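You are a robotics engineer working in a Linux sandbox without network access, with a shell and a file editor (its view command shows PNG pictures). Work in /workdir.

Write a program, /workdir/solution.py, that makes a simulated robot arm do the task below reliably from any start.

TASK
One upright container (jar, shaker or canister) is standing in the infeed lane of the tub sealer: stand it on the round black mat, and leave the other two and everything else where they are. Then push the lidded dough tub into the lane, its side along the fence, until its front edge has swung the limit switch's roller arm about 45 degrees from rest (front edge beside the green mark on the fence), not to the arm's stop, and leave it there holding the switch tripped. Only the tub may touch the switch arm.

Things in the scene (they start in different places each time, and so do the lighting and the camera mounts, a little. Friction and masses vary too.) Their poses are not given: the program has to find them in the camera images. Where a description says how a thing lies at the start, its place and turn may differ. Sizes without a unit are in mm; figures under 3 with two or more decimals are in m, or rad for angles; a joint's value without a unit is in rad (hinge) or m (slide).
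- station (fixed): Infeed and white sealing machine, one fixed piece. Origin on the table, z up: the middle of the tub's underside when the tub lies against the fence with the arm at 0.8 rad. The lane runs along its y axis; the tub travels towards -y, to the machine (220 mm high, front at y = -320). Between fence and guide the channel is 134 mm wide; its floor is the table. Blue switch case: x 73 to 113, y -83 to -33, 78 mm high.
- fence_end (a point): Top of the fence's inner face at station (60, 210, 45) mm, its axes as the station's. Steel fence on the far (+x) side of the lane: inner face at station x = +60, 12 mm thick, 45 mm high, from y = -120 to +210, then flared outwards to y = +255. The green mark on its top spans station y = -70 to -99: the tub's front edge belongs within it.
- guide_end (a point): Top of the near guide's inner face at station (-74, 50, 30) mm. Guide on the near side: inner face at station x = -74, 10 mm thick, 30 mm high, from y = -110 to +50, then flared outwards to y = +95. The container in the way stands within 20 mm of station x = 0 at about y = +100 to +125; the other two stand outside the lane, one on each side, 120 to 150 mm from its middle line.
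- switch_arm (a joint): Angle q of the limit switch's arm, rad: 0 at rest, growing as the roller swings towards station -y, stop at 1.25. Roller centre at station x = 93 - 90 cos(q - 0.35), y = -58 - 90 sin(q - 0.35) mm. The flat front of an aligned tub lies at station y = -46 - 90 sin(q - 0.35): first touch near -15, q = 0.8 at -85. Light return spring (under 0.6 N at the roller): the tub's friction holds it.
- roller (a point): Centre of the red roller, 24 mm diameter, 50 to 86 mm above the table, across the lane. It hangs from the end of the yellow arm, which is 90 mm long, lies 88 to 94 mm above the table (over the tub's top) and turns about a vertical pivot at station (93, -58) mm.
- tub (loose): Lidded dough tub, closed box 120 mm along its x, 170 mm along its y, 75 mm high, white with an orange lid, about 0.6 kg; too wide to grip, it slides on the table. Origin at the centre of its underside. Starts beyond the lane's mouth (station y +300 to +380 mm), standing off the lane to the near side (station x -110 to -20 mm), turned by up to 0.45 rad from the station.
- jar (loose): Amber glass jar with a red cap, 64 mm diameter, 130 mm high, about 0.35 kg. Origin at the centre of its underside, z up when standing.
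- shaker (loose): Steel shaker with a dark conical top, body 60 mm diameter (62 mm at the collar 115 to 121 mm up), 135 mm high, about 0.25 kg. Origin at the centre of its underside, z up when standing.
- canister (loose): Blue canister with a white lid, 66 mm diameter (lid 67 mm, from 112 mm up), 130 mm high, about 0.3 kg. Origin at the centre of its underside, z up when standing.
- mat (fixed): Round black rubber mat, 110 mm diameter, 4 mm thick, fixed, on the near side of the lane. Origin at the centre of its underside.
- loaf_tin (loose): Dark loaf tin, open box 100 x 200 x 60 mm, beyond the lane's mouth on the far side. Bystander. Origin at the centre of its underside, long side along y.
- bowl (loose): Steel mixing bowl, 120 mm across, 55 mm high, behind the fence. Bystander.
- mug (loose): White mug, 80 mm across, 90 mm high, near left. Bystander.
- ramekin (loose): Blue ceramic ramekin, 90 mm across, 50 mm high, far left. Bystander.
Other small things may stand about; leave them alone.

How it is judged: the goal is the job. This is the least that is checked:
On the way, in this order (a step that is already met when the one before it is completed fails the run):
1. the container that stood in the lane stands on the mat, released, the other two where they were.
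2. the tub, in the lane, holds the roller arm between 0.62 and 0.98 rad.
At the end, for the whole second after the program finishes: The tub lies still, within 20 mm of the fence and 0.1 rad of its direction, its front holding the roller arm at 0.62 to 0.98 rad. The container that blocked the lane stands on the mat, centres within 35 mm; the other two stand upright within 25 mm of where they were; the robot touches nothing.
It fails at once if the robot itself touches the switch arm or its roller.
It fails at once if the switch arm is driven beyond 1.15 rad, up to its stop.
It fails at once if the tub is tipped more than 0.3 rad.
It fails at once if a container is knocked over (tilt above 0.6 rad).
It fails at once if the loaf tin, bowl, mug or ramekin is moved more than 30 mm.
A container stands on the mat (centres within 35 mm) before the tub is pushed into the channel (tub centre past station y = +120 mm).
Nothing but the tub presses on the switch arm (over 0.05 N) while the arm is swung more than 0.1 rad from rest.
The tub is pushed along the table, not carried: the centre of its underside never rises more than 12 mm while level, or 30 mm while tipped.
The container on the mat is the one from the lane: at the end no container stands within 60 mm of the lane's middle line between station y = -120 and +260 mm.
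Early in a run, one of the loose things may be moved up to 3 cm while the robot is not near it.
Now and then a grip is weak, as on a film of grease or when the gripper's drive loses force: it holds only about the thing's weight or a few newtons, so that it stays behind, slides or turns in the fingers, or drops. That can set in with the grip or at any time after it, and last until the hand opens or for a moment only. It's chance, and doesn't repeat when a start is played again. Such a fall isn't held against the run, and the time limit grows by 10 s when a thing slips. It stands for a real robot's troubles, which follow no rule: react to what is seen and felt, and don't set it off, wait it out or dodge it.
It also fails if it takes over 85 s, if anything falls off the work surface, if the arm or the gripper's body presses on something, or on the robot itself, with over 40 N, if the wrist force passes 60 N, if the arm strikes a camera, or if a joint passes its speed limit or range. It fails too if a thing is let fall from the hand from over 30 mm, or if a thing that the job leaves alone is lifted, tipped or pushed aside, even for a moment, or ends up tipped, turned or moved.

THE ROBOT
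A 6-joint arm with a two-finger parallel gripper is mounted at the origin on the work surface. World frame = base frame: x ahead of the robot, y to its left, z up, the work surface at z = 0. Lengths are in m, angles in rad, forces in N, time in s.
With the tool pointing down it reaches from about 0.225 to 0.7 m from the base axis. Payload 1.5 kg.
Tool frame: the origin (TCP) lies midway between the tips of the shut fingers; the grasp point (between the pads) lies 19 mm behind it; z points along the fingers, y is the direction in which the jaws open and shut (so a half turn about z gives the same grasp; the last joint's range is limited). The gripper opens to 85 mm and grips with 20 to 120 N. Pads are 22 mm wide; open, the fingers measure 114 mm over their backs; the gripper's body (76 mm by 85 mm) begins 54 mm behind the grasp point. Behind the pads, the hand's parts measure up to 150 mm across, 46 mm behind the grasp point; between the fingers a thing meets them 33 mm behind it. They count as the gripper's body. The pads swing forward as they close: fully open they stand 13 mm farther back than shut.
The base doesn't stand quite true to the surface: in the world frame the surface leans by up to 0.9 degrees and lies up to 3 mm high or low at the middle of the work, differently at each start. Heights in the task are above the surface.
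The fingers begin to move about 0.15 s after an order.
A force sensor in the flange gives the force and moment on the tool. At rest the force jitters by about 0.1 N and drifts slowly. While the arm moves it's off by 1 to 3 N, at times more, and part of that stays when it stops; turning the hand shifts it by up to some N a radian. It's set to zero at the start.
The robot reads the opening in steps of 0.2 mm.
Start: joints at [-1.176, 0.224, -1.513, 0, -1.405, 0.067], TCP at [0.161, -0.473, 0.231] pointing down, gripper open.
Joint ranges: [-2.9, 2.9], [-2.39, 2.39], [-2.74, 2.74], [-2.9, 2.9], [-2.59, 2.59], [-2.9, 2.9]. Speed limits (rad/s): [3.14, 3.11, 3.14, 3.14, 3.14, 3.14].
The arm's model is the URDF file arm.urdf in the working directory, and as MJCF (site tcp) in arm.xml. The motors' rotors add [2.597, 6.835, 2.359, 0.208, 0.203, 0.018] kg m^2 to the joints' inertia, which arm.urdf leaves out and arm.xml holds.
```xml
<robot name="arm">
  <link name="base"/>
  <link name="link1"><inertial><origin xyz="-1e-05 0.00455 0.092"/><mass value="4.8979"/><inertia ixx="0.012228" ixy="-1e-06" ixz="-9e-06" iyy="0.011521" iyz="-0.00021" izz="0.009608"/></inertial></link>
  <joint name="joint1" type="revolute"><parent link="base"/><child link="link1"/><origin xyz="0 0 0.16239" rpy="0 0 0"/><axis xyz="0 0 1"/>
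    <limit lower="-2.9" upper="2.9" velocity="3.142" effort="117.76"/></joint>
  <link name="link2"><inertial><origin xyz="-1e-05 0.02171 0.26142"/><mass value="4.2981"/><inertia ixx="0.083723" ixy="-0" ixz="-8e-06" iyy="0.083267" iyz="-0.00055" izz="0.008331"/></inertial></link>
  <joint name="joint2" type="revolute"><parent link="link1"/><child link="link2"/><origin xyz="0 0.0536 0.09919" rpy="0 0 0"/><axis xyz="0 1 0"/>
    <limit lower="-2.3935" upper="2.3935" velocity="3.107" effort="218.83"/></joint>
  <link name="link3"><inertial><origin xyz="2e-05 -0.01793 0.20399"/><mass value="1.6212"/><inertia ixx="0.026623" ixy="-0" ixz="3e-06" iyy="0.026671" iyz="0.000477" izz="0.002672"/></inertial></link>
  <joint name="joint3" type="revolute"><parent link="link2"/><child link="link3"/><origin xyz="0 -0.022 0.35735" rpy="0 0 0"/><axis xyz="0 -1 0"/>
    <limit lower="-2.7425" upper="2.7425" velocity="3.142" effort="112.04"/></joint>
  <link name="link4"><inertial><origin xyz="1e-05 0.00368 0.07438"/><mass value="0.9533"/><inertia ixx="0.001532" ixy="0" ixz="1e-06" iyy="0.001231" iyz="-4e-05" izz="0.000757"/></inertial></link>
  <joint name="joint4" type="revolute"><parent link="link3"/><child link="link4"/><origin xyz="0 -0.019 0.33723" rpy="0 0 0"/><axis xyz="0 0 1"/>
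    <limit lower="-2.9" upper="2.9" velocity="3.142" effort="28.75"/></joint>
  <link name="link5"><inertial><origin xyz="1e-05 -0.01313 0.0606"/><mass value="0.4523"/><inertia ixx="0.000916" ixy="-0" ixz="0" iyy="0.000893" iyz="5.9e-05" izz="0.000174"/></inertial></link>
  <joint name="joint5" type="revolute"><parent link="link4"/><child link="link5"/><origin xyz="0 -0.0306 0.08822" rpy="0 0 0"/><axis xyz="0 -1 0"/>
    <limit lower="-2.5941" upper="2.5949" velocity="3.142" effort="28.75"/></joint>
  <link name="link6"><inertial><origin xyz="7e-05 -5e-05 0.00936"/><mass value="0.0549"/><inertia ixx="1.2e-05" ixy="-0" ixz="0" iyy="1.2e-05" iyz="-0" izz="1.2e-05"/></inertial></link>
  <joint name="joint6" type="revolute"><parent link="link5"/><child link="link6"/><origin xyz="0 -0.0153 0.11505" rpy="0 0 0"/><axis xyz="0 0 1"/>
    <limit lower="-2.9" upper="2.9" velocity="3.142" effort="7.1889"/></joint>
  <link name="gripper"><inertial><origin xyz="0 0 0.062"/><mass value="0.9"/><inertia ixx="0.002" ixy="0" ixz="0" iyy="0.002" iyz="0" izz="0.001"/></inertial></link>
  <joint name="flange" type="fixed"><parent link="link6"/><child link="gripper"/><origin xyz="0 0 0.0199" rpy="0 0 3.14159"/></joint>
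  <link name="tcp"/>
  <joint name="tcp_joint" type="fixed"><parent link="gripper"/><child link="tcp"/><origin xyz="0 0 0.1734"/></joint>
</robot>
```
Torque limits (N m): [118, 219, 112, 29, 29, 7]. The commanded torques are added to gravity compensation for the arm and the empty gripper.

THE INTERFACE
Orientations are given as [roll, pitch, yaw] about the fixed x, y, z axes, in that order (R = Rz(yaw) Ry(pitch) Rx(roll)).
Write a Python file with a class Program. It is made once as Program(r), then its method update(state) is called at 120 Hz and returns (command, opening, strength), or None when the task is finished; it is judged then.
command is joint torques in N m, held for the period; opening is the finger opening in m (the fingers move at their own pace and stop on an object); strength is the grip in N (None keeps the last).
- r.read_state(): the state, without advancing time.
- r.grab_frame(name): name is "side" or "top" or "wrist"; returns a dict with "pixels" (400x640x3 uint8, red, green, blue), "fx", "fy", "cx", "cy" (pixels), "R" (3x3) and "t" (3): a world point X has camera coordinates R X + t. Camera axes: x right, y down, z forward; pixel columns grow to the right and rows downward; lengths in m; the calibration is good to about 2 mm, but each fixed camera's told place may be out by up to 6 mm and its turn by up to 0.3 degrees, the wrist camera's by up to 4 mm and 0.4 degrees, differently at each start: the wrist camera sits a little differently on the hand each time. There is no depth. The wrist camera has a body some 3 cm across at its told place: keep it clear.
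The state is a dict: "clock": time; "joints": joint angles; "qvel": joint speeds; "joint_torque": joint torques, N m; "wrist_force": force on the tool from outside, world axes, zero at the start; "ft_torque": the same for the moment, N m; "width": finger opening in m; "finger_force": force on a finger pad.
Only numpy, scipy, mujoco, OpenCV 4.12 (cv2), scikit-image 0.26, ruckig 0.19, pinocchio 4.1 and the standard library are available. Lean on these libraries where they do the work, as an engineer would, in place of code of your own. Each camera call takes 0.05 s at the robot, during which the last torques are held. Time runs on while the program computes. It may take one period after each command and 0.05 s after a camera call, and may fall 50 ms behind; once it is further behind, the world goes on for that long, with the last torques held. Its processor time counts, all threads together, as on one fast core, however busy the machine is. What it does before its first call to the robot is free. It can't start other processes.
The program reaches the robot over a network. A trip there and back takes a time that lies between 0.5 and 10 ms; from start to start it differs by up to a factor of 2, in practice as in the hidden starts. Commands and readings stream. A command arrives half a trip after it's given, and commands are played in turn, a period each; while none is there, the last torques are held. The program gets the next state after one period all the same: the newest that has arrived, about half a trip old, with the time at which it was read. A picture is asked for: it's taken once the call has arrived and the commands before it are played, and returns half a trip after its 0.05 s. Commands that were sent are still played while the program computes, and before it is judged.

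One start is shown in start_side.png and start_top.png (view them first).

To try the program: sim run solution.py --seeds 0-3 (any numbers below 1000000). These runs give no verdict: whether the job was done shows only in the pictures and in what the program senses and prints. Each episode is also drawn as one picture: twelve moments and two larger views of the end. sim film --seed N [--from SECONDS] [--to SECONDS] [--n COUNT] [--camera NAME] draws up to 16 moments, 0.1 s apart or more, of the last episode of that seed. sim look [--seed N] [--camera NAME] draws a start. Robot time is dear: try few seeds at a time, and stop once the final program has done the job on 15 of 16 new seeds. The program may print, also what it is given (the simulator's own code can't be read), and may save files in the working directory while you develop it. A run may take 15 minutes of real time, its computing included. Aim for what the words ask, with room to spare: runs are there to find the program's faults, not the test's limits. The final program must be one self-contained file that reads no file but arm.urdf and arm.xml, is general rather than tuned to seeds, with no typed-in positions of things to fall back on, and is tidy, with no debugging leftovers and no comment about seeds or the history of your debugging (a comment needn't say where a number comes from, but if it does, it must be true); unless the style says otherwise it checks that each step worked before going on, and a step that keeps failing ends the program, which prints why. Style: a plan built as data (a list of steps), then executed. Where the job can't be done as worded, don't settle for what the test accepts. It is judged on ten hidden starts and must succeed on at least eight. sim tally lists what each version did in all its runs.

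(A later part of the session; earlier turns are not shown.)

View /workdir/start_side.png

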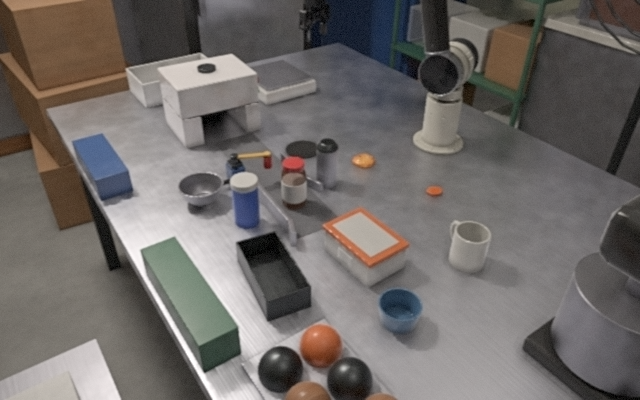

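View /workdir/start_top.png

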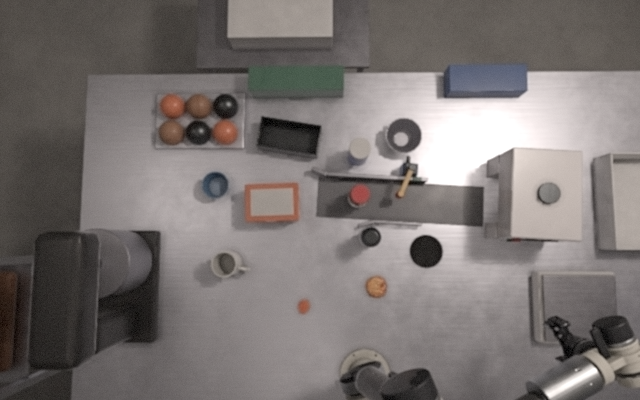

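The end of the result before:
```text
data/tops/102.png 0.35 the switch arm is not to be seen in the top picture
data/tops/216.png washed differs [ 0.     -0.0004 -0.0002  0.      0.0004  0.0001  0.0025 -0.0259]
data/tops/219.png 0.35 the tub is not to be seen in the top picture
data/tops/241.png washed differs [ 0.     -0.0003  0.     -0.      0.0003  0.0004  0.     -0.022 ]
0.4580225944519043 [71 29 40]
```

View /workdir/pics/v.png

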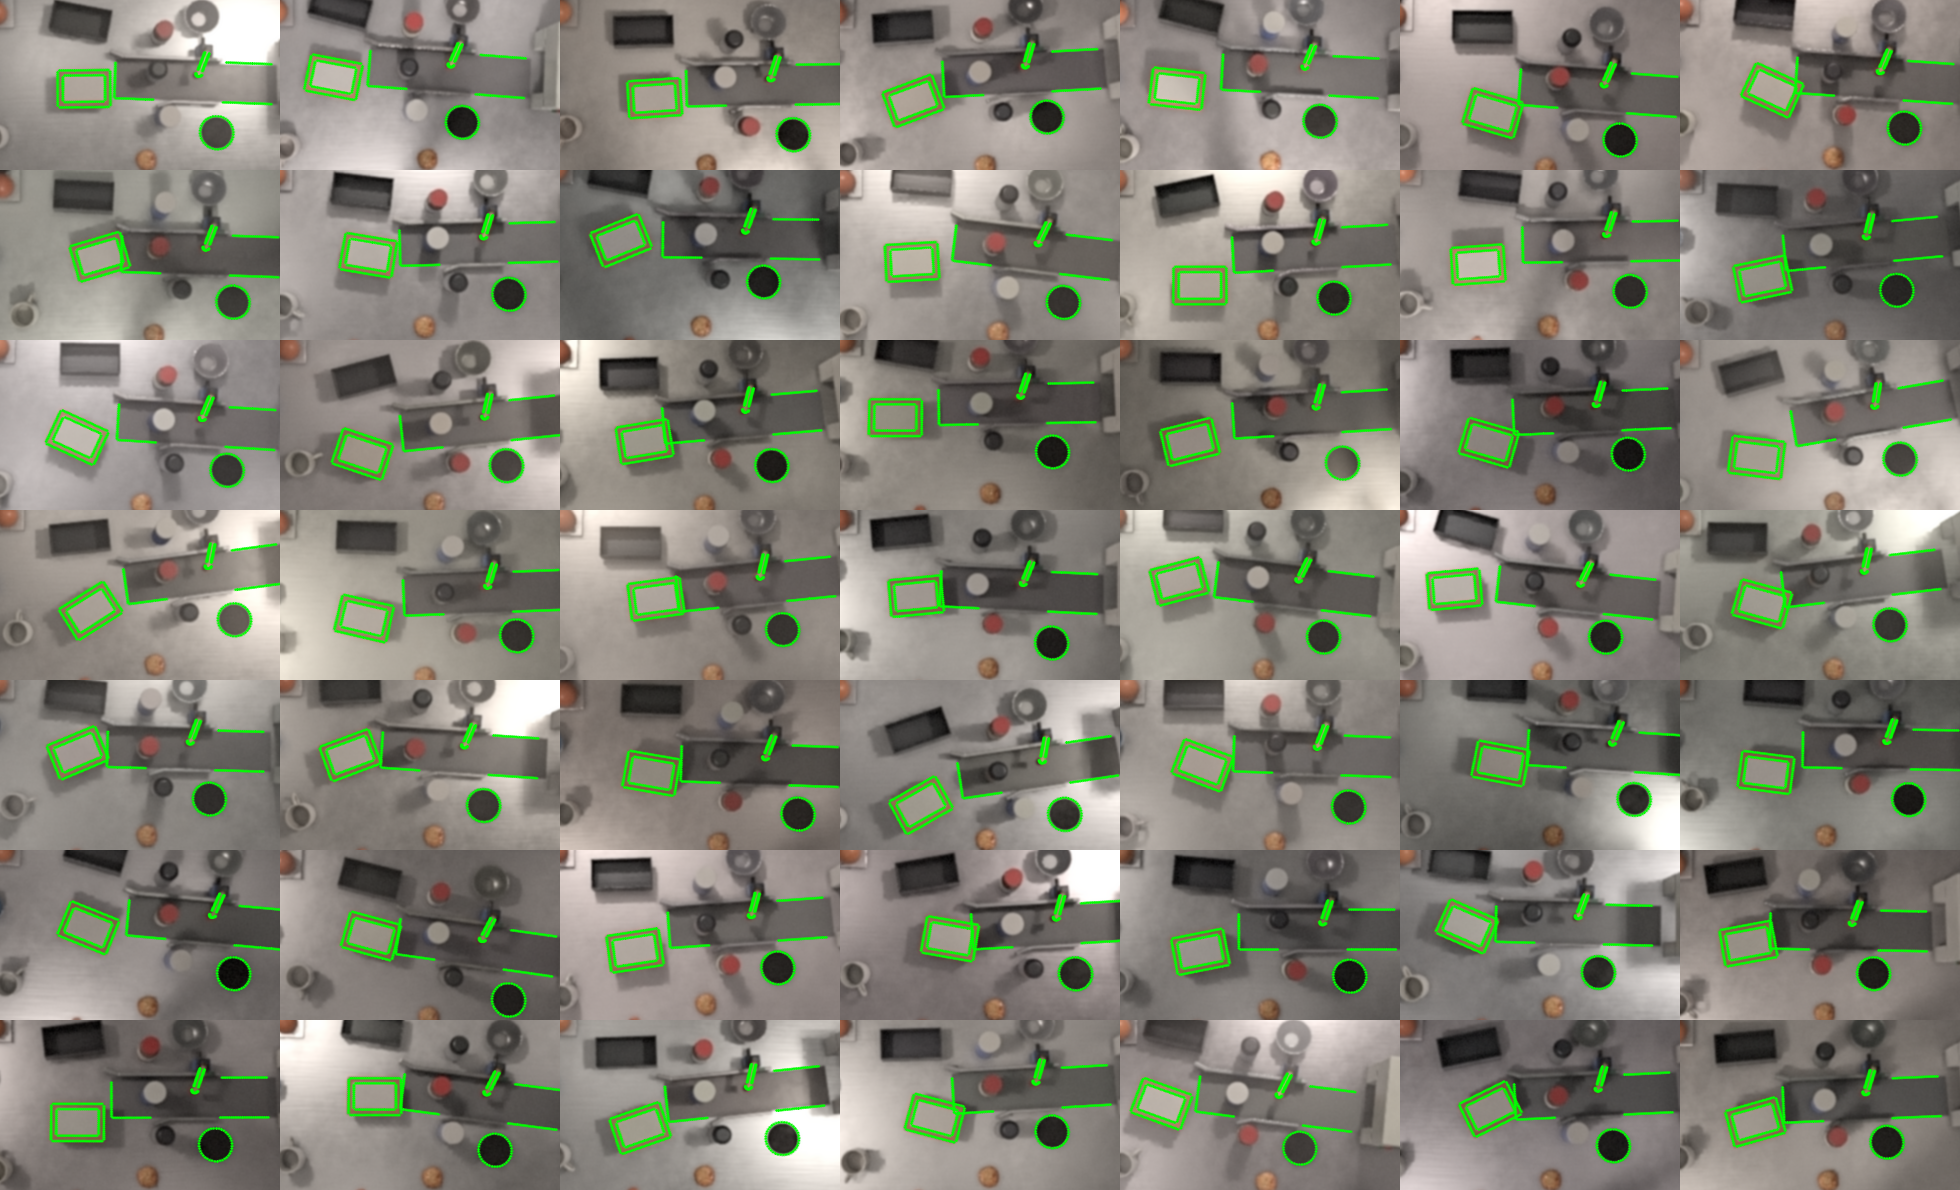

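```bash
cd /workdir; sim run solution.py --seeds 102,208,239,245 | grep -v "done:\|printed\|0 mm from where"
```

```text
seed 102: ran (42.22 s, 0.57 s of it while the program computed)
  peaks (forces smoothed over 0.04 s; joint_speed as a share of its limit): {'wrist_N': 19.16, 'joint_speed': 0.68}
    the shaker stands 1 mm from the middle of the mat
    switch arm at 0.80 rad; tub 0.1 mm off the fence, turned 0.001 rad, front edge at y = -85 mm
seed 208: ran (57.34 s, 0.77 s of it while the program computed)
  peaks (forces smoothed over 0.04 s; joint_speed as a share of its limit): {'wrist_N': 13.26, 'joint_speed': 0.68}
    the canister stands 2 mm from the middle of the mat
    switch arm at 0.79 rad; tub 0.2 mm off the fence, turned 0.002 rad, front edge at y = -85 mm
seed 239: ran (50.26 s, 0.66 s of it while the program computed)
  peaks (forces smoothed over 0.04 s; joint_speed as a share of its limit): {'wrist_N': 25.04, 'joint_speed': 0.68}
    12.8 s: failed: carry it to the mat: the shaker has slipped or met something
    the shaker stands 1 mm from the middle of the mat
    switch arm at 0.79 rad; tub 0.1 mm off the fence, turned 0.001 rad, front edge at y = -85 mm
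seed 245: ran (43.32 s, 0.51 s of it while the program computed)
  peaks (forces smoothed over 0.04 s; joint_speed as a share of its limit): {'wrist_N': 12.26, 'joint_speed': 0.68}
    the canister stands 1 mm from the middle of the mat
    switch arm at 0.79 rad; tub 0.1 mm off the fence, turned 0.003 rad, front edge at y = -85 mm
seed 102 drawn, picture: /workdir/pics/film_42_102.png
seed 208 drawn, picture: /workdir/pics/film_42_208.png
seed 239 drawn, picture: /workdir/pics/film_42_239.png
seed 245 drawn, picture: /workdir/pics/film_42_245.png
4 run
```

View /workdir/pics/film_42_208.png

```bash
cd /workdir; sim film --seed 239 --from 11.8 --to 15 --n 16 --camera side
```

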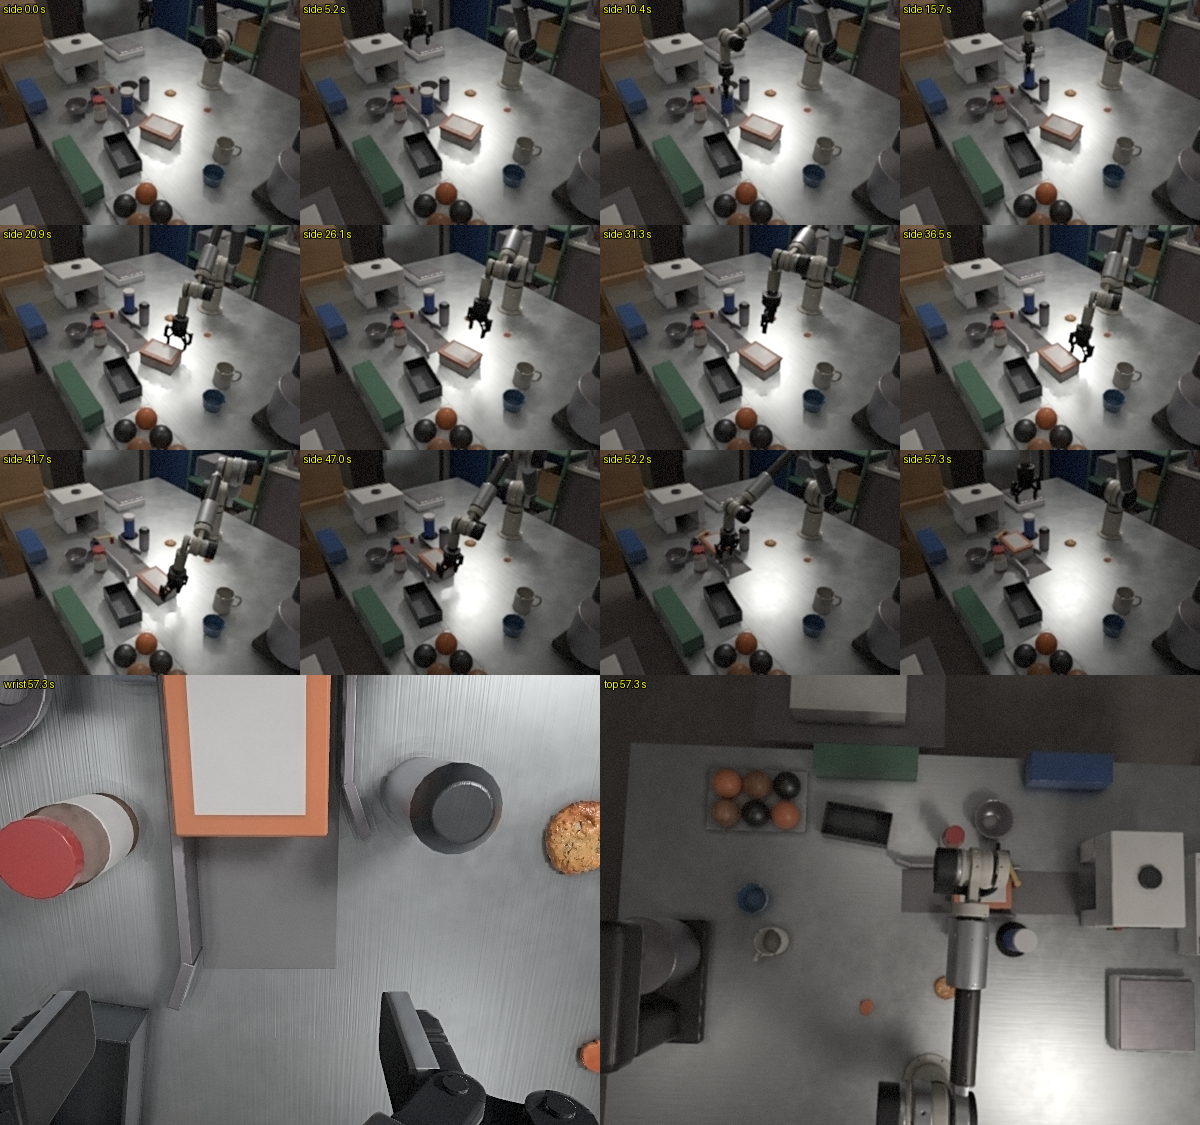

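```text
picture: /workdir/pics/part_1_239.png
```

View /workdir/pics/part_1_239.png

```bash
cd /workdir; sed -n '1,/^# -* the job/p' solution.py
```

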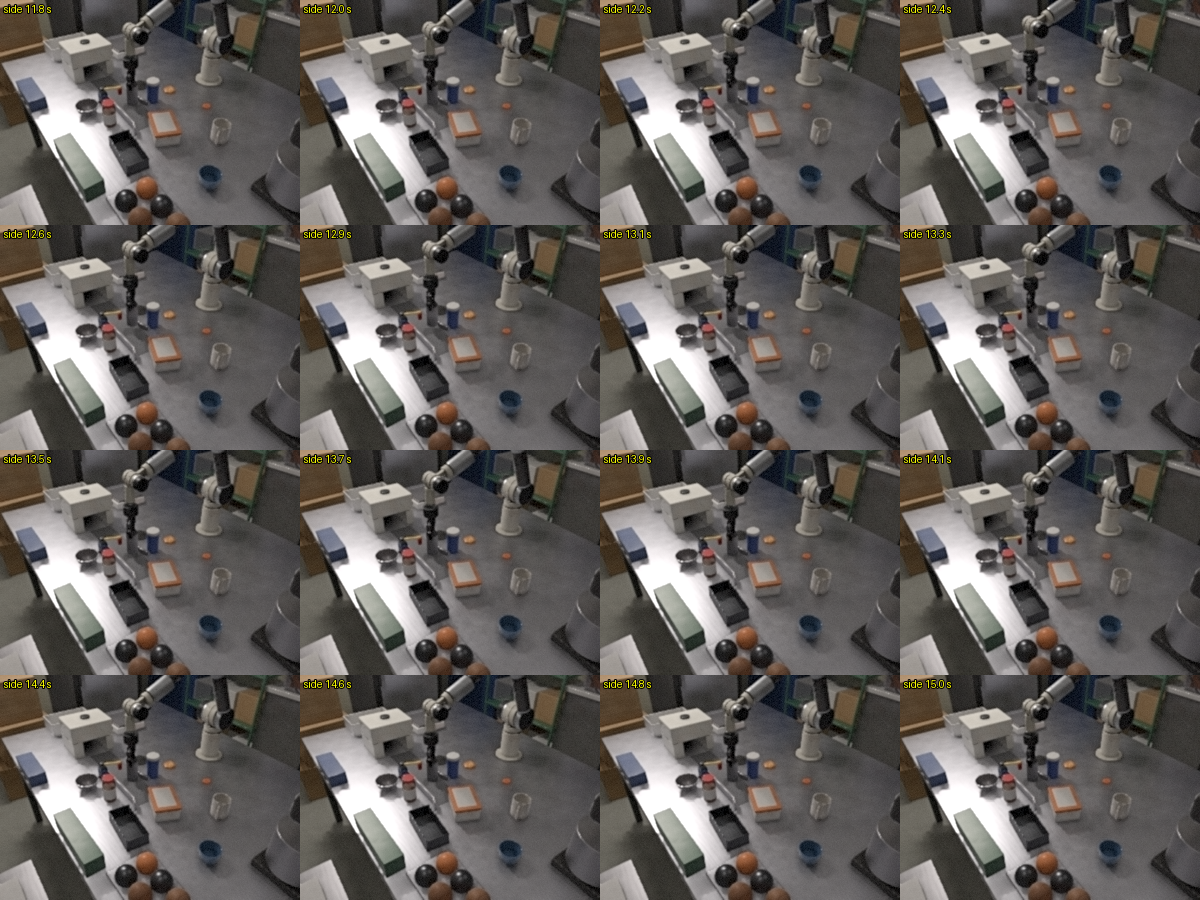

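```text
"""Clear the sealer's infeed lane, then push the dough tub in until it trips the limit switch.

Things are located by fitting their outlines to the pictures. All planning is done in the
station's frame, whose xy plane is the table. The job itself is the list PLAN at the end.
Units are m, rad, N and s.
"""
from collections import deque
from dataclasses import dataclass, replace
from itertools import cycle, permutations
from typing import Callable

import cv2
import mujoco
import numpy as np
import ruckig
from scipy.interpolate import CubicSpline
from scipy.ndimage import uniform_filter1d
from scipy.optimize import least_squares
from scipy.spatial.transform import Rotation

cv2.setNumThreads(1)

# ---------------------------------------------------------------- dimensions

FENCE_X, FENCE_END, FLARE_END, FLARE_SLOPE = 0.060, 0.210, 0.255, 0.365
GUIDE_X, GUIDE_BACK, GUIDE_HEIGHT = -0.074, -0.084, 0.030
PIVOT, ARM_LENGTH, ARM_REST, ROLLER_RADIUS = np.array([0.093, -0.058]), 0.090, 0.35, 0.012
TUB_HALF, TUB_HEIGHT = np.array([0.060, 0.085]), 0.075
MAT_RADIUS, MAT_HEIGHT = 0.055, 0.004
CONTAINER_RADIUS = 0.0335
CONTAINER_HEIGHT = {"jar": 0.130, "shaker": 0.135, "canister": 0.130}


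class StepFailed(Exception):
    """A step did not do what it should; the text says why."""


def turn(angle):
    c, s = np.cos(angle), np.sin(angle)
    return np.array([[c, -s], [s, c]])


def wrap(angle, period=2 * np.pi):
    return (angle + period / 2) % period - period / 2


def around(centre, half, step):
    return centre + np.arange(-round(half / step), round(half / step) + 1) * step


def arm_pose(q):
    """Planar pose of the switch arm at joint angle q; its x axis points at the roller."""
    return np.r_[PIVOT, np.pi + q - ARM_REST]


# ---------------------------------------------------------------- appearance
# Each colour measure is higher on the thing than around it and ignores exposure.

def _total(c):
    return c.sum(-1) + 30


def yellow(c):
    r, g, b = c[..., 0], c[..., 1], c[..., 2]
    return 4 * ((g - b) / _total(c) - np.maximum((r - g) / _total(c) - 0.09, 0)
                - 3 * np.maximum(g - r, 0) / _total(c))


def orange(c):
    return 3 * (c[..., 0] - c[..., 2]) / _total(c)


def red(c):
    return 3 * (c[..., 0] - c[..., 1] - np.abs(c[..., 1] - c[..., 2])) / _total(c)


def white(c):
    return np.log(c.min(-1) + 10)


def blue(c):
    return 4 * np.maximum(c[..., 2] - c[..., 0], 0) / _total(c)


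def not_blue(c):
    return -blue(c)


def dark(c):
    return -np.log(c.max(-1) + 10)


@dataclass
class Outline:
    """Points round a flat-topped patch of one colour, in its thing's own frame."""
    points: np.ndarray
    normals: np.ndarray
    top: float
    bottom: float
    colour: Callable
    either_way: bool = False    # the surroundings may outdo the patch, as glare on steel does a white lid


def sides(segments, top, bottom, colour, spacing=0.006):
    """Straight edges, each given as (start, end) with the patch on its left."""
    points, normals = [], []
    for a, b in np.array(segments, float):
        length = np.linalg.norm(b - a)
        count = int(length / spacing) + 1
        points.append(np.linspace(a, b, count))
        normals.append(np.tile(turn(-np.pi / 2) @ (b - a) / length, (count, 1)))
    return Outline(np.vstack(points), np.vstack(normals), top, bottom, colour)


def circle(radius, top, bottom, colour, centre=(0, 0), span=np.pi, count=40):
    angle = np.linspace(-span, span, count, endpoint=False) + span / count
    normals = np.c_[np.cos(angle), np.sin(angle)]
    return Outline(centre + radius * normals, normals, top, bottom, colour)


def rectangle(half, top, bottom, colour, hole=False):
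    x, y = half
    u, v = x - 0.006, y - 0.006
    outline = sides([((x, -v), (x, v)), ((u, y), (-u, y)), ((-x, v), (-x, -v)), ((-u, -y), (u, -y))],
                    top, bottom, colour)
    outline.normals *= -1 if hole else 1
    return outline


# The outlines' sizes were measured in wrist pictures; bevels make some a little smaller than
# the things themselves. "lane" is the dark floor of the lane.
MODELS = {
    "lane": [sides([((0.045, 0.235), (-0.070, 0.235)), ((-0.0743, 0.230), (-0.0743, 0.105)),
                    ((-0.0743, -0.130), (-0.0743, -0.290)), ((0.0603, -0.290), (0.0603, -0.140))],
                   0, 0, dark)],
    "arm": [sides([((0.018, -0.0065), (0.078, -0.0065)), ((0.078, 0.0065), (0.018, 0.0065))],
                  0.094, 0.088, yellow, 0.003),
            circle(0.0087, 0.0955, 0.087, yellow, (ARM_LENGTH, 0), 1.6, 14)],
    "mat": [circle(0.0545, MAT_HEIGHT, 0, dark)],
    "tub": [rectangle((0.059, 0.084), TUB_HEIGHT, 0.062, orange),
            rectangle((0.0425, 0.0675), TUB_HEIGHT, TUB_HEIGHT, orange, hole=True)],
    "jar": [circle(0.0275, 0.130, 0.115, red)],
    "shaker": [circle(0.0303, 0.121, 0.116, dark)],
    "canister": [replace(circle(0.0325, 0.130, 0.112, white), either_way=True),
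                 circle(0.0325, 0.130, 0.112, not_blue), circle(0.0325, 0.112, 0.002, blue, count=24)],
}
# Least match of a container that stands upright. Only about half of a blue edge is ever in view.
UPRIGHT_SCORE = {"jar": 0.5, "shaker": 0.5, "canister": 0.27}


# ---------------------------------------------------------------- vision

class View:
    """One picture with its camera's told calibration."""

    def __init__(self, camera, frame):
        self.camera = camera
        self.pixels = cv2.GaussianBlur(frame["pixels"].astype(np.float32), (0, 0), 0.8)
        self.focal = np.array([frame["fx"], frame["fy"]])
        self.centre = np.array([frame["cx"], frame["cy"]])
        self.R, self.t = np.array(frame["R"]), np.array(frame["t"])

    def sample(self, uv):
        """Colours at a 2-D array of pixel positions."""
        return cv2.remap(self.pixels, uv.astype(np.float32), None, cv2.INTER_LINEAR,
                         borderMode=cv2.BORDER_REPLICATE)

    def shows(self, uv):
        """Which pixel positions are in the picture and not behind the fingers."""
        u, v = uv[..., 0], uv[..., 1]
        height, width = self.pixels.shape[:2]
        inside = (u > 4) & (u < width - 5) & (v > 4) & (v < height - 5)
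        if self.camera == "wrist":
            inside &= (v < 280) | ((u > 145) & (u < 375))
        return inside


class Scene:
    """What is known: the station's pose in the world, corrections to the cameras' told poses
    (each a shift and a rotation vector), and planar poses of things in the station's frame."""

    EDGE_NOISE = {"wrist": 0.6, "top": 2.5}    # mm
    STRADDLE = {"wrist": 2.5, "top": 5.0}      # mm to either side of an edge at which colours are compared
    MIN_CONTRAST = 0.06

    def __init__(self):
        self.pose = {"station": np.zeros(6), "wrist": np.zeros(6), "top": np.zeros(6),
                     "lane": np.zeros(3), "arm": arm_pose(0)}

    def station(self):
        pose = self.pose["station"]
        return Rotation.from_euler("xyz", pose[3:]).as_matrix(), pose[:3]

    def to_camera(self, view):
        """Rotation and translation from the station's frame to the camera's."""
        R, t = self.station()
        fix = self.pose[view.camera]
        R_fix = cv2.Rodrigues(fix[3:])[0]
        return R_fix @ view.R @ R, R_fix @ (view.R @ t + view.t) + fix[:3]

    def project(self, view, xy, z):
        R, t = self.to_camera(view)
        p = xy @ R[:, :2].T + np.multiply.outer(z, R[:, 2]) + t
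        return p[..., :2] / np.maximum(p[..., 2:], 1e-3) * view.focal + view.centre

    def unproject(self, view, uv, z):
        R, t = self.to_camera(view)
        eye = -R.T @ t
        ray = np.c_[(uv - view.centre) / view.focal, np.ones(len(uv))] @ R
        return eye[:2] + ray[:, :2] * (z - eye[2]) / ray[:, 2:]

    def silhouette(self, view, outline, poses, lift=0.0):
        """Pixel positions, outward normals (pixels per mm) and heights of an outline at several poses."""
        R, t = self.to_camera(view)
        c, s = np.cos(poses[:, 2]), np.sin(poses[:, 2])
        spin = np.array([[c, s], [-s, c]]).transpose(2, 0, 1)
        xy, normals = outline.points @ spin + poses[:, None, :2], outline.normals @ spin
        facing = (((-R.T @ t)[:2] - xy) * normals).sum(-1) > 0
        z = np.where(facing, outline.bottom, outline.top) + lift
        uv = self.project(view, xy, z)
        along = self.project(view, xy + 1e-3 * normals @ turn(np.pi / 2).T, z) - uv
        return uv, along @ turn(np.pi / 2).T, z

    def score(self, view, name, poses, lift=0.0):
        """How well a thing's outlines match the picture at each pose: 1 is a perfect match."""
        scores = []
        for outline in MODELS[name]:
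            uv, across, _ = self.silhouette(view, outline, poses, lift)
            gap = across * self.STRADDLE[view.camera]
            step = outline.colour(view.sample(uv - gap)) - outline.colour(view.sample(uv + gap))
            scores.append(np.tanh((np.abs(step) if outline.either_way else step) / 0.2) * view.shows(uv))
        return np.hstack(scores).mean(1)

    def edges(self, view, name, outline, reach):
        """The strongest edge within reach (mm) of each of an outline's points."""
        uv, across, z = (a[0] for a in self.silhouette(view, outline, self.pose[name][None]))
        scale = np.linalg.norm(across, axis=1, keepdims=True)
        across = across / scale
        reach = np.clip(reach * np.median(scale), 2, 25)
        offsets = np.arange(-reach - 4, reach + 4.1, 0.5)
        colours = view.sample(uv[:, None] + offsets[:, None] * across[:, None])
        profile = outline.colour(colours)
        drop = profile[:, :-6] - profile[:, 6:]
        if outline.either_way:
            drop = np.abs(drop)
        best = drop[:, 5:-5].argmax(1) + 5
        row = np.arange(len(uv))
        is_edge = drop[row, best] >= np.maximum(np.maximum(drop[row, best - 1], drop[row, best + 1]), self.MIN_CONTRAST)
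        # The colour measures are not linear, so the edge is put where the raw colour is half way.
        window = colours[row[:, None], best[:, None] + np.arange(-3, 10)]
        change = window[:, 0] - window[:, -1]
        share = ((window - window[:, -1:]) * change[:, None]).sum(-1) / ((change ** 2).sum(-1, keepdims=True) + 1e-6)
        found = uv + (offsets[best - 3] + np.trapezoid(share.clip(0, 1), dx=0.5))[:, None] * across
        good = is_edge & view.shows(found)
        return outline.points[good], z[good], found[good], (across / scale)[good]

    def misfit(self, view, name, points, z, found, across):
        pose = self.pose[name]
        uv = self.project(view, points @ turn(pose[2]).T + pose[:2], z)
        return ((uv - found) * across).sum(1) / self.EDGE_NOISE[view.camera]

    def fit(self, views, names, spread, reaches):
        """Adjust poses so that the named things' outlines lie on edges in the views.

        spread maps each adjustable pose to how far its numbers may be out (0: not at all).
        Returns, for each thing, how many of its points ended on an edge.
        """
        keys = list(spread)
        start = np.concatenate([self.pose[k] for k in keys])
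        sigma = np.concatenate([spread[k] for k in keys])
        cuts = np.cumsum([len(spread[k]) for k in keys])[:-1]
        free = np.diag(sigma)[:, sigma > 0]
        x = np.zeros(free.shape[1])

        def residuals(x, matches, tolerance):
            self.pose.update(zip(keys, np.split(start + free @ x, cuts)))
            e = np.concatenate([self.misfit(*m) for m in matches]) / tolerance
            return np.r_[np.sign(e) * tolerance * np.sqrt(np.log1p(e * e)), x]    # Cauchy loss

        for reach in reaches:
            matches = [(view, name, *self.edges(view, name, outline, reach))
                       for view in views for name in names for outline in MODELS[name]]
            args = matches, max(1.0, reach / 4 / min(self.EDGE_NOISE[view.camera] for view in views))
            x = least_squares(residuals, x, args=args, method="lm", ftol=1e-3, x_scale=1.0).x
            residuals(x, *args)
        return {name: sum(int((np.abs(self.misfit(*m)) < 2.5).sum()) for m in matches if m[1] == name)
                for name in names}

    def search(self, views, name, xs, ys, yaws=(0,)):
        """Put a thing at the best-matching pose of a grid; returns its score."""
        poses = np.stack(np.meshgrid(xs, ys, yaws), -1).reshape(-1, 3)
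        scores = np.mean([self.score(view, name, poses) for view in views], 0)
        self.pose[name] = poses[scores.argmax()]
        return scores.max()

    def blobs(self, view, mask, z, min_pixels):
        """Bounding rectangles (centre, length, width, direction) of a mask's blobs at height z."""
        for contour in cv2.findContours(mask.astype(np.uint8), cv2.RETR_EXTERNAL, cv2.CHAIN_APPROX_NONE)[0]:
            if len(contour) >= min_pixels:
                xy = self.unproject(view, contour[:, 0], z).astype(np.float32)
                centre, (a, b), degrees = cv2.minAreaRect(xy * 1e3)
                yield (np.array(centre) / 1e3, max(a, b) / 1e3, min(a, b) / 1e3,
                       np.radians(degrees) + (0 if a > b else np.pi / 2))

    def find_station(self, top):
        """Place the station from the yellow arm and the lane's dark floor in the top picture."""
        self.pose["station"] = np.zeros(6)
        yellowness, candidates = yellow(top.pixels), []
        middle = PIVOT + turn(arm_pose(0)[2])[:, 0] * 0.055
        shifts = np.stack(np.meshgrid(around(0, 0.012, 0.006), around(0, 0.012, 0.006)), -1).reshape(-1, 2)
        for level in (0.1, 0.14, 0.18, 0.23, 0.29, 0.36, 0.45):    # glare bleaches the arm
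            for centre, length, width, direction in self.blobs(top, yellowness > level, 0.094, 24):
                if 0.05 < length < 0.13 and 0.008 < width < 0.55 * length:
                    if centre @ turn(direction)[:, 0] > 0:
                        direction += np.pi    # the roller is at the end nearer the robot
                    poses = np.vstack([np.c_[centre - (middle + shifts) @ turn(yaw).T, np.full(len(shifts), yaw)]
                                       for yaw in around(wrap(direction - arm_pose(0)[2]), 0.21, 0.015)])
                    scores = self.score(top, "lane", poses)
                    candidates.append((scores.max(), *poses[scores.argmax()]))
        if not candidates:
            raise StepFailed("the switch arm is not to be seen in the top picture")
        _, x, y, yaw = max(candidates)
        self.pose["station"] = np.array([x, y, 0, 0, 0, yaw])
        return self.fit([top], ["lane", "arm"], {"station": (0.01, 0.01, 0, 0, 0, 0.05)}, (18, 9))

    def find_tub(self, top):
        """Place the tub from its orange lid in the top picture."""
        lids = [np.r_[centre, wrap(direction - np.pi / 2, np.pi)]
                for level in (0.2, 0.3, 0.45, 0.6)
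                for centre, length, width, direction in self.blobs(top, orange(top.pixels) > level, TUB_HEIGHT, 80)
                if abs(length - 2 * TUB_HALF[1]) < 0.025 and abs(width - 2 * TUB_HALF[0]) < 0.025]
< truncated lines 332-390 >
....73

    def __init__(self, scene):
        self.scene = scene
        self.model = mujoco.MjModel.from_xml_path("arm.xml")
        self.data = mujoco.MjData(self.model)
        self.state = None
        self.q = self.home = None
        self.integral = np.zeros(6)
        self.opening, self.strength = OPEN, 45.0
        self.forces = deque(maxlen=12)

    def sense(self, state):
        self.state = state
        self.forces.append(np.array(state["wrist_force"]))
        if self.q is None:
            self.q = self.home = np.array(state["joints"])

    def force(self, samples=3):
        return np.mean(list(self.forces)[-samples:], 0)

    def forward(self, q):
        self.data.qpos[:] = q
        mujoco.mj_kinematics(self.model, self.data)
        return self.data.site_xpos[0].copy(), self.data.site_xmat[0].reshape(3, 3).copy()

    def pose(self, q=None):
        """The hand pose at joint angles q, by default those now commanded."""
        p, R = self.forward(self.q if q is None else q)
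        R_station, origin = self.scene.station()
        angles = Rotation.from_matrix(R_station.T @ R @ DOWN).as_euler("ZXY") * (1, 1, -1)
        return np.r_[R_station.T @ (p - origin), angles]

    def solve(self, poses):
        """Joint angles along a run of closely spaced hand poses that starts at the present one."""
        R_station, origin = self.scene.station()
        turns = Rotation.from_euler("ZXY", poses[:, 3:] * (1, 1, -1)).as_matrix() @ DOWN
        q, path, J = self.q.copy(), [], np.zeros((6, 6))
        for p, R in zip(poses[:, :3] @ R_station.T + origin, R_station @ turns):
            for _ in range(10):
                p_now, R_now = self.forward(q)
                error = np.concatenate([p - p_now, cv2.Rodrigues(R @ R_now.T)[0][:, 0]])
                if np.abs(error).max() < 2e-5:
                    break
                mujoco.mj_comPos(self.model, self.data)
                mujoco.mj_jacSite(self.model, self.data, J[:3], J[3:], 0)
                q = q + np.linalg.solve(J, error)
            if np.abs(error).max() > 1e-3 or (np.abs(q) > self.model.jnt_range[:, 1] - 0.05).any():
                raise StepFailed(f"the point {np.round(p, 3)} is out of reach")
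            path.append(q)
        return np.array(path)

    def roll_to_reach(self, pose):
        """The roll that brings the wrist in towards the base when a pose would stretch the arm."""
        R_station, origin = self.scene.station()
        wrist = pose[:3] + Rotation.from_euler("ZXY", (pose[3], 0, -pose[5])).apply((0, 0, self.WRIST_TO_TCP))
        stretch = np.linalg.norm(R_station @ wrist + origin - self.SHOULDER) - self.EASY_REACH
        return np.clip(stretch / 0.22, 0, 0.35)

    def track(self, q, v, a):
        """One period of computed-torque control with friction compensation."""
        self.q = q
        w = self.BANDWIDTH
        error = q - 1.5 * DT * v - self.state["joints"]    # readings lag the command
        self.integral += 8 * w * w * error * DT
        self.data.qpos[:], self.data.qvel[:] = q, 0
        mujoco.mj_forward(self.model, self.data)
        gravity = self.data.qfrc_bias.copy()
        self.data.qvel[:] = v
        mujoco.mj_forward(self.model, self.data)
        self.data.qacc[:] = a + w * w * error + 1.3 * w * (v - 1.5 * DT * a - self.state["qvel"]) + self.integral
        torque = np.zeros(6)
        mujoco.mj_mulM(self.model, self.data, torque, self.data.qacc)
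        torque += self.data.qfrc_bias - gravity + self.DRY_FRICTION * np.tanh(v / 0.004) + self.VISCOUS_FRICTION * v
        return torque, self.opening, self.strength

    def hold(self, seconds):
        for _ in range(round(seconds / DT)):
            yield self.track(self.q, np.zeros(6), np.zeros(6))

    def rest(self):
        """Settle and leave a zero torque standing, so that the arm stays put during a pause."""
        yield from self.hold(0.12)
        self.integral[:] = 0
        yield np.zeros(6), self.opening, self.strength

    def set_jaws(self, opening):
        """Order an opening and wait until the fingers have stopped."""
        self.opening = opening
        yield from self.hold(0.25)
        for _ in range(20):
            before = self.state["width"]
            yield from self.hold(0.1)
            if abs(self.state["width"] - before) < 3e-4:
                break

    def move(self, waypoints, speed=0.45, stop=None, rounding=0.0):
        """Go through hand poses, cutting corners over the length `rounding`.

        Brakes hard as soon as stop() is true, and returns whether that happened.
        """
        corners = np.vstack([self.pose(), waypoints])
        run = np.r_[0, np.cumsum(np.linalg.norm(np.diff(corners, axis=0) * (1, 1, 1, 0.15, 0.3, 0.3), axis=1))]
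        if run[-1] < 2e-4:
            return False
        s = np.linspace(0, run[-1], int(np.clip(run[-1] / 0.006, 4, 60)))
        poses = np.column_stack([np.interp(s, run, column) for column in corners.T])
        half = min(round(rounding / 2 / s[1]), len(s) - 1)
        if half:
            padded = np.pad(poses, ((half, half), (0, 0)), "reflect", reflect_type="odd")
            poses = uniform_filter1d(padded, 2 * half + 1, axis=0)[half:-half]
        joints = self.solve(poses)
        joints += np.outer(1 - s / s[-1], self.q - joints[0])
        path = CubicSpline(s, joints)

        profile, now, out = ruckig.Ruckig(1, DT), ruckig.InputParameter(1), ruckig.OutputParameter(1)
        now.current_position, now.target_position = [0.0], [s[-1]]
        now.max_velocity = [min(speed, self.MAX_JOINT_SPEED / np.abs(path(s, 1)).max())]
        now.max_acceleration, now.max_jerk = [max(3.5 * speed, 0.3)], [max(25 * speed, 3.0)]
        stopped, result = False, ruckig.Result.Working
        while result == ruckig.Result.Working:
            if not stopped and stop is not None and stop():
                stopped = True
                now.control_interface = ruckig.ControlInterface.Velocity
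                now.max_acceleration, now.max_jerk = [2.5], [80.0]
            result = profile.update(now, out)
            out.pass_to_input(now)
            at, v, a = out.new_position[0], out.new_velocity[0], out.new_acceleration[0]
            yield self.track(path(at), path(at, 1) * v, path(at, 1) * a + path(at, 2) * v * v)
        return stopped

    def pressing(self, limit):
        """A stop condition: the wrist force has changed by more than limit from what it is now."""
        zero = self.force(6)
        return lambda: np.linalg.norm(self.force() - zero) > limit


# ---------------------------------------------------------------- carrying the container

GRIP_DEPTH = 0.046        # of the TCP below the container's top
GRIP_OPENING = 0.045      # narrower than any container, yet an emptied hand does not snap shut
LEAST_WEIGHT = 0.8        # N; the lightest container weighs about three times this
LOW_LIFT, GUIDE_LIFT = 0.010, GUIDE_HEIGHT + 0.009
TRAVEL_HEIGHT = 0.185     # fingertips well above the containers


def over_guide(xy, margin=0.008):
    """Whether a container at xy comes within margin of overlapping the guide or its flare."""
    x, y = xy[..., 0], xy[..., 1]
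    middle = (GUIDE_X + GUIDE_BACK) / 2 - FLARE_SLOPE * np.clip(y - 0.050, 0, 0.045)
    return np.hypot(x - middle, y - y.clip(-0.110, 0.095)) < CONTAINER_RADIUS + (GUIDE_X - GUIDE_BACK) / 2 + margin


def plan_carry(start, goal, others):
    """A route between the other containers and the switch, and the hand's yaw for it.

    Returns points along the route, the yaw and the least room left beside the container.
    """
    switch = PIVOT + np.outer(np.linspace(0, ARM_LENGTH, 4), turn(arm_pose(0)[2])[:, 0])
    centres = np.vstack([others, switch])
    radii = np.r_[[CONTAINER_RADIUS] * len(others), [ROLLER_RADIUS] * len(switch)]

    def room(points, radius):
        return (np.linalg.norm(points[..., None, :] - centres, axis=-1) - radii - radius).min((-1, -2))

    vias = np.stack(np.meshgrid(np.arange(-0.20, 0.01, 0.006), np.arange(-0.12, 0.12, 0.006)), -1).reshape(-1, 2)
    vias = np.vstack([(start + goal) / 2, vias])
    routes = np.concatenate([np.linspace(start, vias, 20, axis=1), np.linspace(vias, goal, 20, axis=1)[:, 1:]], 1)
    steps = np.linalg.norm(np.diff(routes, axis=1), axis=-1)
    cost = 0.1 * (steps * (1 + over_guide(routes[:, 1:]))).sum(1)
    route = routes[(np.minimum(room(routes[:, 3:], CONTAINER_RADIUS), 0.025) - cost).argmax()]

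    # Jaws that lie along the way keep the hand narrow and the container between the pads.
    yaws = np.arange(-2.1, 0.9, 0.1)
    jaws = np.c_[-np.sin(yaws), np.cos(yaws)]
    fingers = np.concatenate([route + side * 0.048 * jaws[:, None] for side in (-1, 1)], 1)
    along = np.abs(jaws @ (goal - start)) / (np.linalg.norm(goal - start) + 1e-6)
    yaw = yaws[(np.minimum(room(fingers, 0.020), 0.02) + 0.005 * along).argmax()]
    return route, yaw, room(route[3:], CONTAINER_RADIUS)


# ---------------------------------------------------------------- pushing the tub
# Both fingertips push on one face. The tub then follows the hand rigidly as long as the force
# it needs stays between the fingertips and inside their friction cone.

PUSH_OPENING, FEED_OPENING = 0.075, 0.050
PUSH_SPAN = 0.036         # usable distance from the hand's middle to either fingertip
PUSH_FRICTION = 0.5       # cautious value for pads on the tub
PUSH_LEAN, PUSH_HEIGHT, PAD_AHEAD = 0.15, 0.028, 0.010
ALIGNED_BY = 0.150        # the tub is to be square in the lane when its centre gets here
ENTRY_GAP = 0.004         # until then it keeps this far off the fence
FENCE_BIAS = 0.002        # after that, aim this far into the fence, so that the tub's side lies along it
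FAR_LIMIT = 0.100         # a side push keeps all of the tub this near the lane's middle line
EASINGS = [(1.3, 1.3), (1.0, 2.0), (2.0, 1.0), (2.0, 2.0)]
SIDE, REAR = 0.0, -np.pi / 2    # directions of a push in the tub's frame


def push_needed(face, twists):
    """For twists (vx, vy, spin) of the tub on its four corners: where along the face the push
    must act, and its ratio of sideways to forward force."""
    corners = TUB_HALF * np.array([(1, 1), (1, -1), (-1, 1), (-1, -1)])
    levers = corners @ turn(np.pi / 2).T
    slide = twists[..., None, :2] + twists[..., None, 2:] * levers
    slide /= np.linalg.norm(slide, axis=-1, keepdims=True) + 1e-12
    force, moment = slide.sum(-2) @ turn(face), (slide * levers).sum((-1, -2))
    forward = np.maximum(force[..., 0], 1e-3)
    return -(moment + face_depth(face) * force[..., 1]) / forward, force[..., 1] / forward


def face_depth(face):
    return TUB_HALF[0] if face == SIDE else TUB_HALF[1]


def pusher(tub, face, offset=0.0, gap=0.0, roll=0.0):
    """Hand pose with the fingertips `gap` off a face of the tub and `offset` along it."""
    yaw = tub[2] + face
    return np.r_[tub[:2] + turn(yaw) @ (-face_depth(face) - PAD_AHEAD - gap, offset), PUSH_HEIGHT, yaw, roll, PUSH_LEAN]


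def into_fence(poses):
    """How far in x a tub at each pose would reach into the fence or its flare."""
    x, y, c, s = poses[..., 0], poses[..., 1], np.cos(poses[..., 2]), np.sin(poses[..., 2])
    corner_x, corner_y = x + TUB_HALF[0] * c + TUB_HALF[1] * s, y + TUB_HALF[0] * s - TUB_HALF[1] * c
    depth = corner_x - FENCE_X - FLARE_SLOPE * np.maximum(corner_y - FENCE_END, 0)
    depth = np.where(corner_y < FLARE_END + 0.01, depth, -1)
    along = (FENCE_END - corner_y) / c
    return np.maximum(depth, np.where((along > 0) & (along < 2 * TUB_HALF[1]), corner_x - s * along - FENCE_X, -1))


def lane_paths(starts, stop_y, easing):
    """Tub poses from each start down to stop_y, easing onto the lane's line with the powers
    `easing` for x and yaw, and for each pose how far it must give way to the fence."""
    x, y, yaw = starts.T[:, :, None]
    ys = y + (stop_y - y) * np.linspace(0, 1, 12)
    left = np.clip(1 - (y - ys) / np.maximum(y - ALIGNED_BY, 0.06), 0, 1)
    paths = np.stack([(x + ENTRY_GAP) * left ** easing[0] - ENTRY_GAP, ys, yaw * left ** easing[1]], -1)
    aside = np.maximum(into_fence(paths) + ENTRY_GAP / 2, 0)
    paths[:, 1:, 0] -= aside[:, 1:]
    paths[..., 0] += (ENTRY_GAP + FENCE_BIAS) * (1 - left) * (y < ALIGNED_BY)
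    return paths, aside


def entry_effort(starts, easing):
    """How hard it is to steer the tub into the lane from each start; up to 1 it follows the hand."""
    paths, aside = lane_paths(starts, ALIGNED_BY, easing)
    steps, yaw = np.diff(paths, axis=1), paths[:, :-1, 2]
    c, s = np.cos(yaw), np.sin(yaw)
    twists = np.stack([c * steps[..., 0] + s * steps[..., 1], c * steps[..., 1] - s * steps[..., 0], steps[..., 2]], -1)
    place, sideways = push_needed(REAR, twists)
    strain = np.maximum(np.abs(place) / PUSH_SPAN, np.abs(sideways) / PUSH_FRICTION)
    return np.where(aside[:, 1:] > 0, 0, strain).max(1) + aside.max(1) / 0.008


def least_effort(starts):
    return np.min([entry_effort(starts, easing) for easing in EASINGS], 0)


def plan_rear_push(tub, stop_y):
    """The tub's poses on the easiest way from where it is down the lane to stop_y."""
    easing = EASINGS[0]
    if tub[1] > ALIGNED_BY + 0.03:
        easing = min(EASINGS, key=lambda e: entry_effort(tub[None], e)[0])
    return lane_paths(tub[None], stop_y, easing)[0][0]


def plan_side_push(tub):
    """The arc, pushed from the near side, after which the tub enters the lane most easily.

    Returns the tub's poses along it, the hand's offset along the face and the effort left.
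    """
    slope, curve = (g.ravel() for g in np.meshgrid(np.arange(-1.5, 1.51, 0.1), np.arange(-24, 24.1, 0.75)))
    twists = np.c_[np.ones_like(slope), slope, curve]
    place, sideways = push_needed(SIDE, twists)
    offsets = place.clip(-0.033, 0.033)
    stable = (np.abs(place - offsets) < PUSH_SPAN) & (np.abs(sideways) < PUSH_FRICTION)
    twists, offsets, place, sideways = twists[stable], offsets[stable], place[stable], sideways[stable]

    step, count = 0.003, 55
    yaw = tub[2] + np.outer(twists[:, 2], np.arange(count) + 0.5) * step
    c, s = np.cos(yaw), np.sin(yaw)
    moves = step * np.stack([c - s * twists[:, 1:2], s + c * twists[:, 1:2], twists[:, 2:] + 0 * c], -1)
    arcs = tub + np.cumsum(moves, 1)
    x, y, yaw = np.moveaxis(arcs, -1, 0)
    far_corner = x + TUB_HALF[0] * np.cos(yaw) + TUB_HALF[1] * np.abs(np.sin(yaw))
    clear = np.logical_and.accumulate((into_fence(arcs) < -0.003) & (far_corner < FAR_LIMIT), 1)
    arc, end = np.nonzero(clear & (x > -0.05) & (np.abs(yaw) < 0.5) & (y > FLARE_END) & (y < max(tub[1] + 0.01, 0.36)))
    if not len(arc):
        return None, 0.0, np.inf
    effort = least_effort(arcs[arc, end])
    strain = 0.5 * np.abs(sideways) + 0.2 * np.abs(place - offsets) / PUSH_SPAN
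    best = (effort + strain[arc] + 0.002 * end).argmin()
    return np.vstack([tub, arcs[arc[best], :end[best] + 1]]), offsets[arc[best]], effort[best]


# ---------------------------------------------------------------- the job
```

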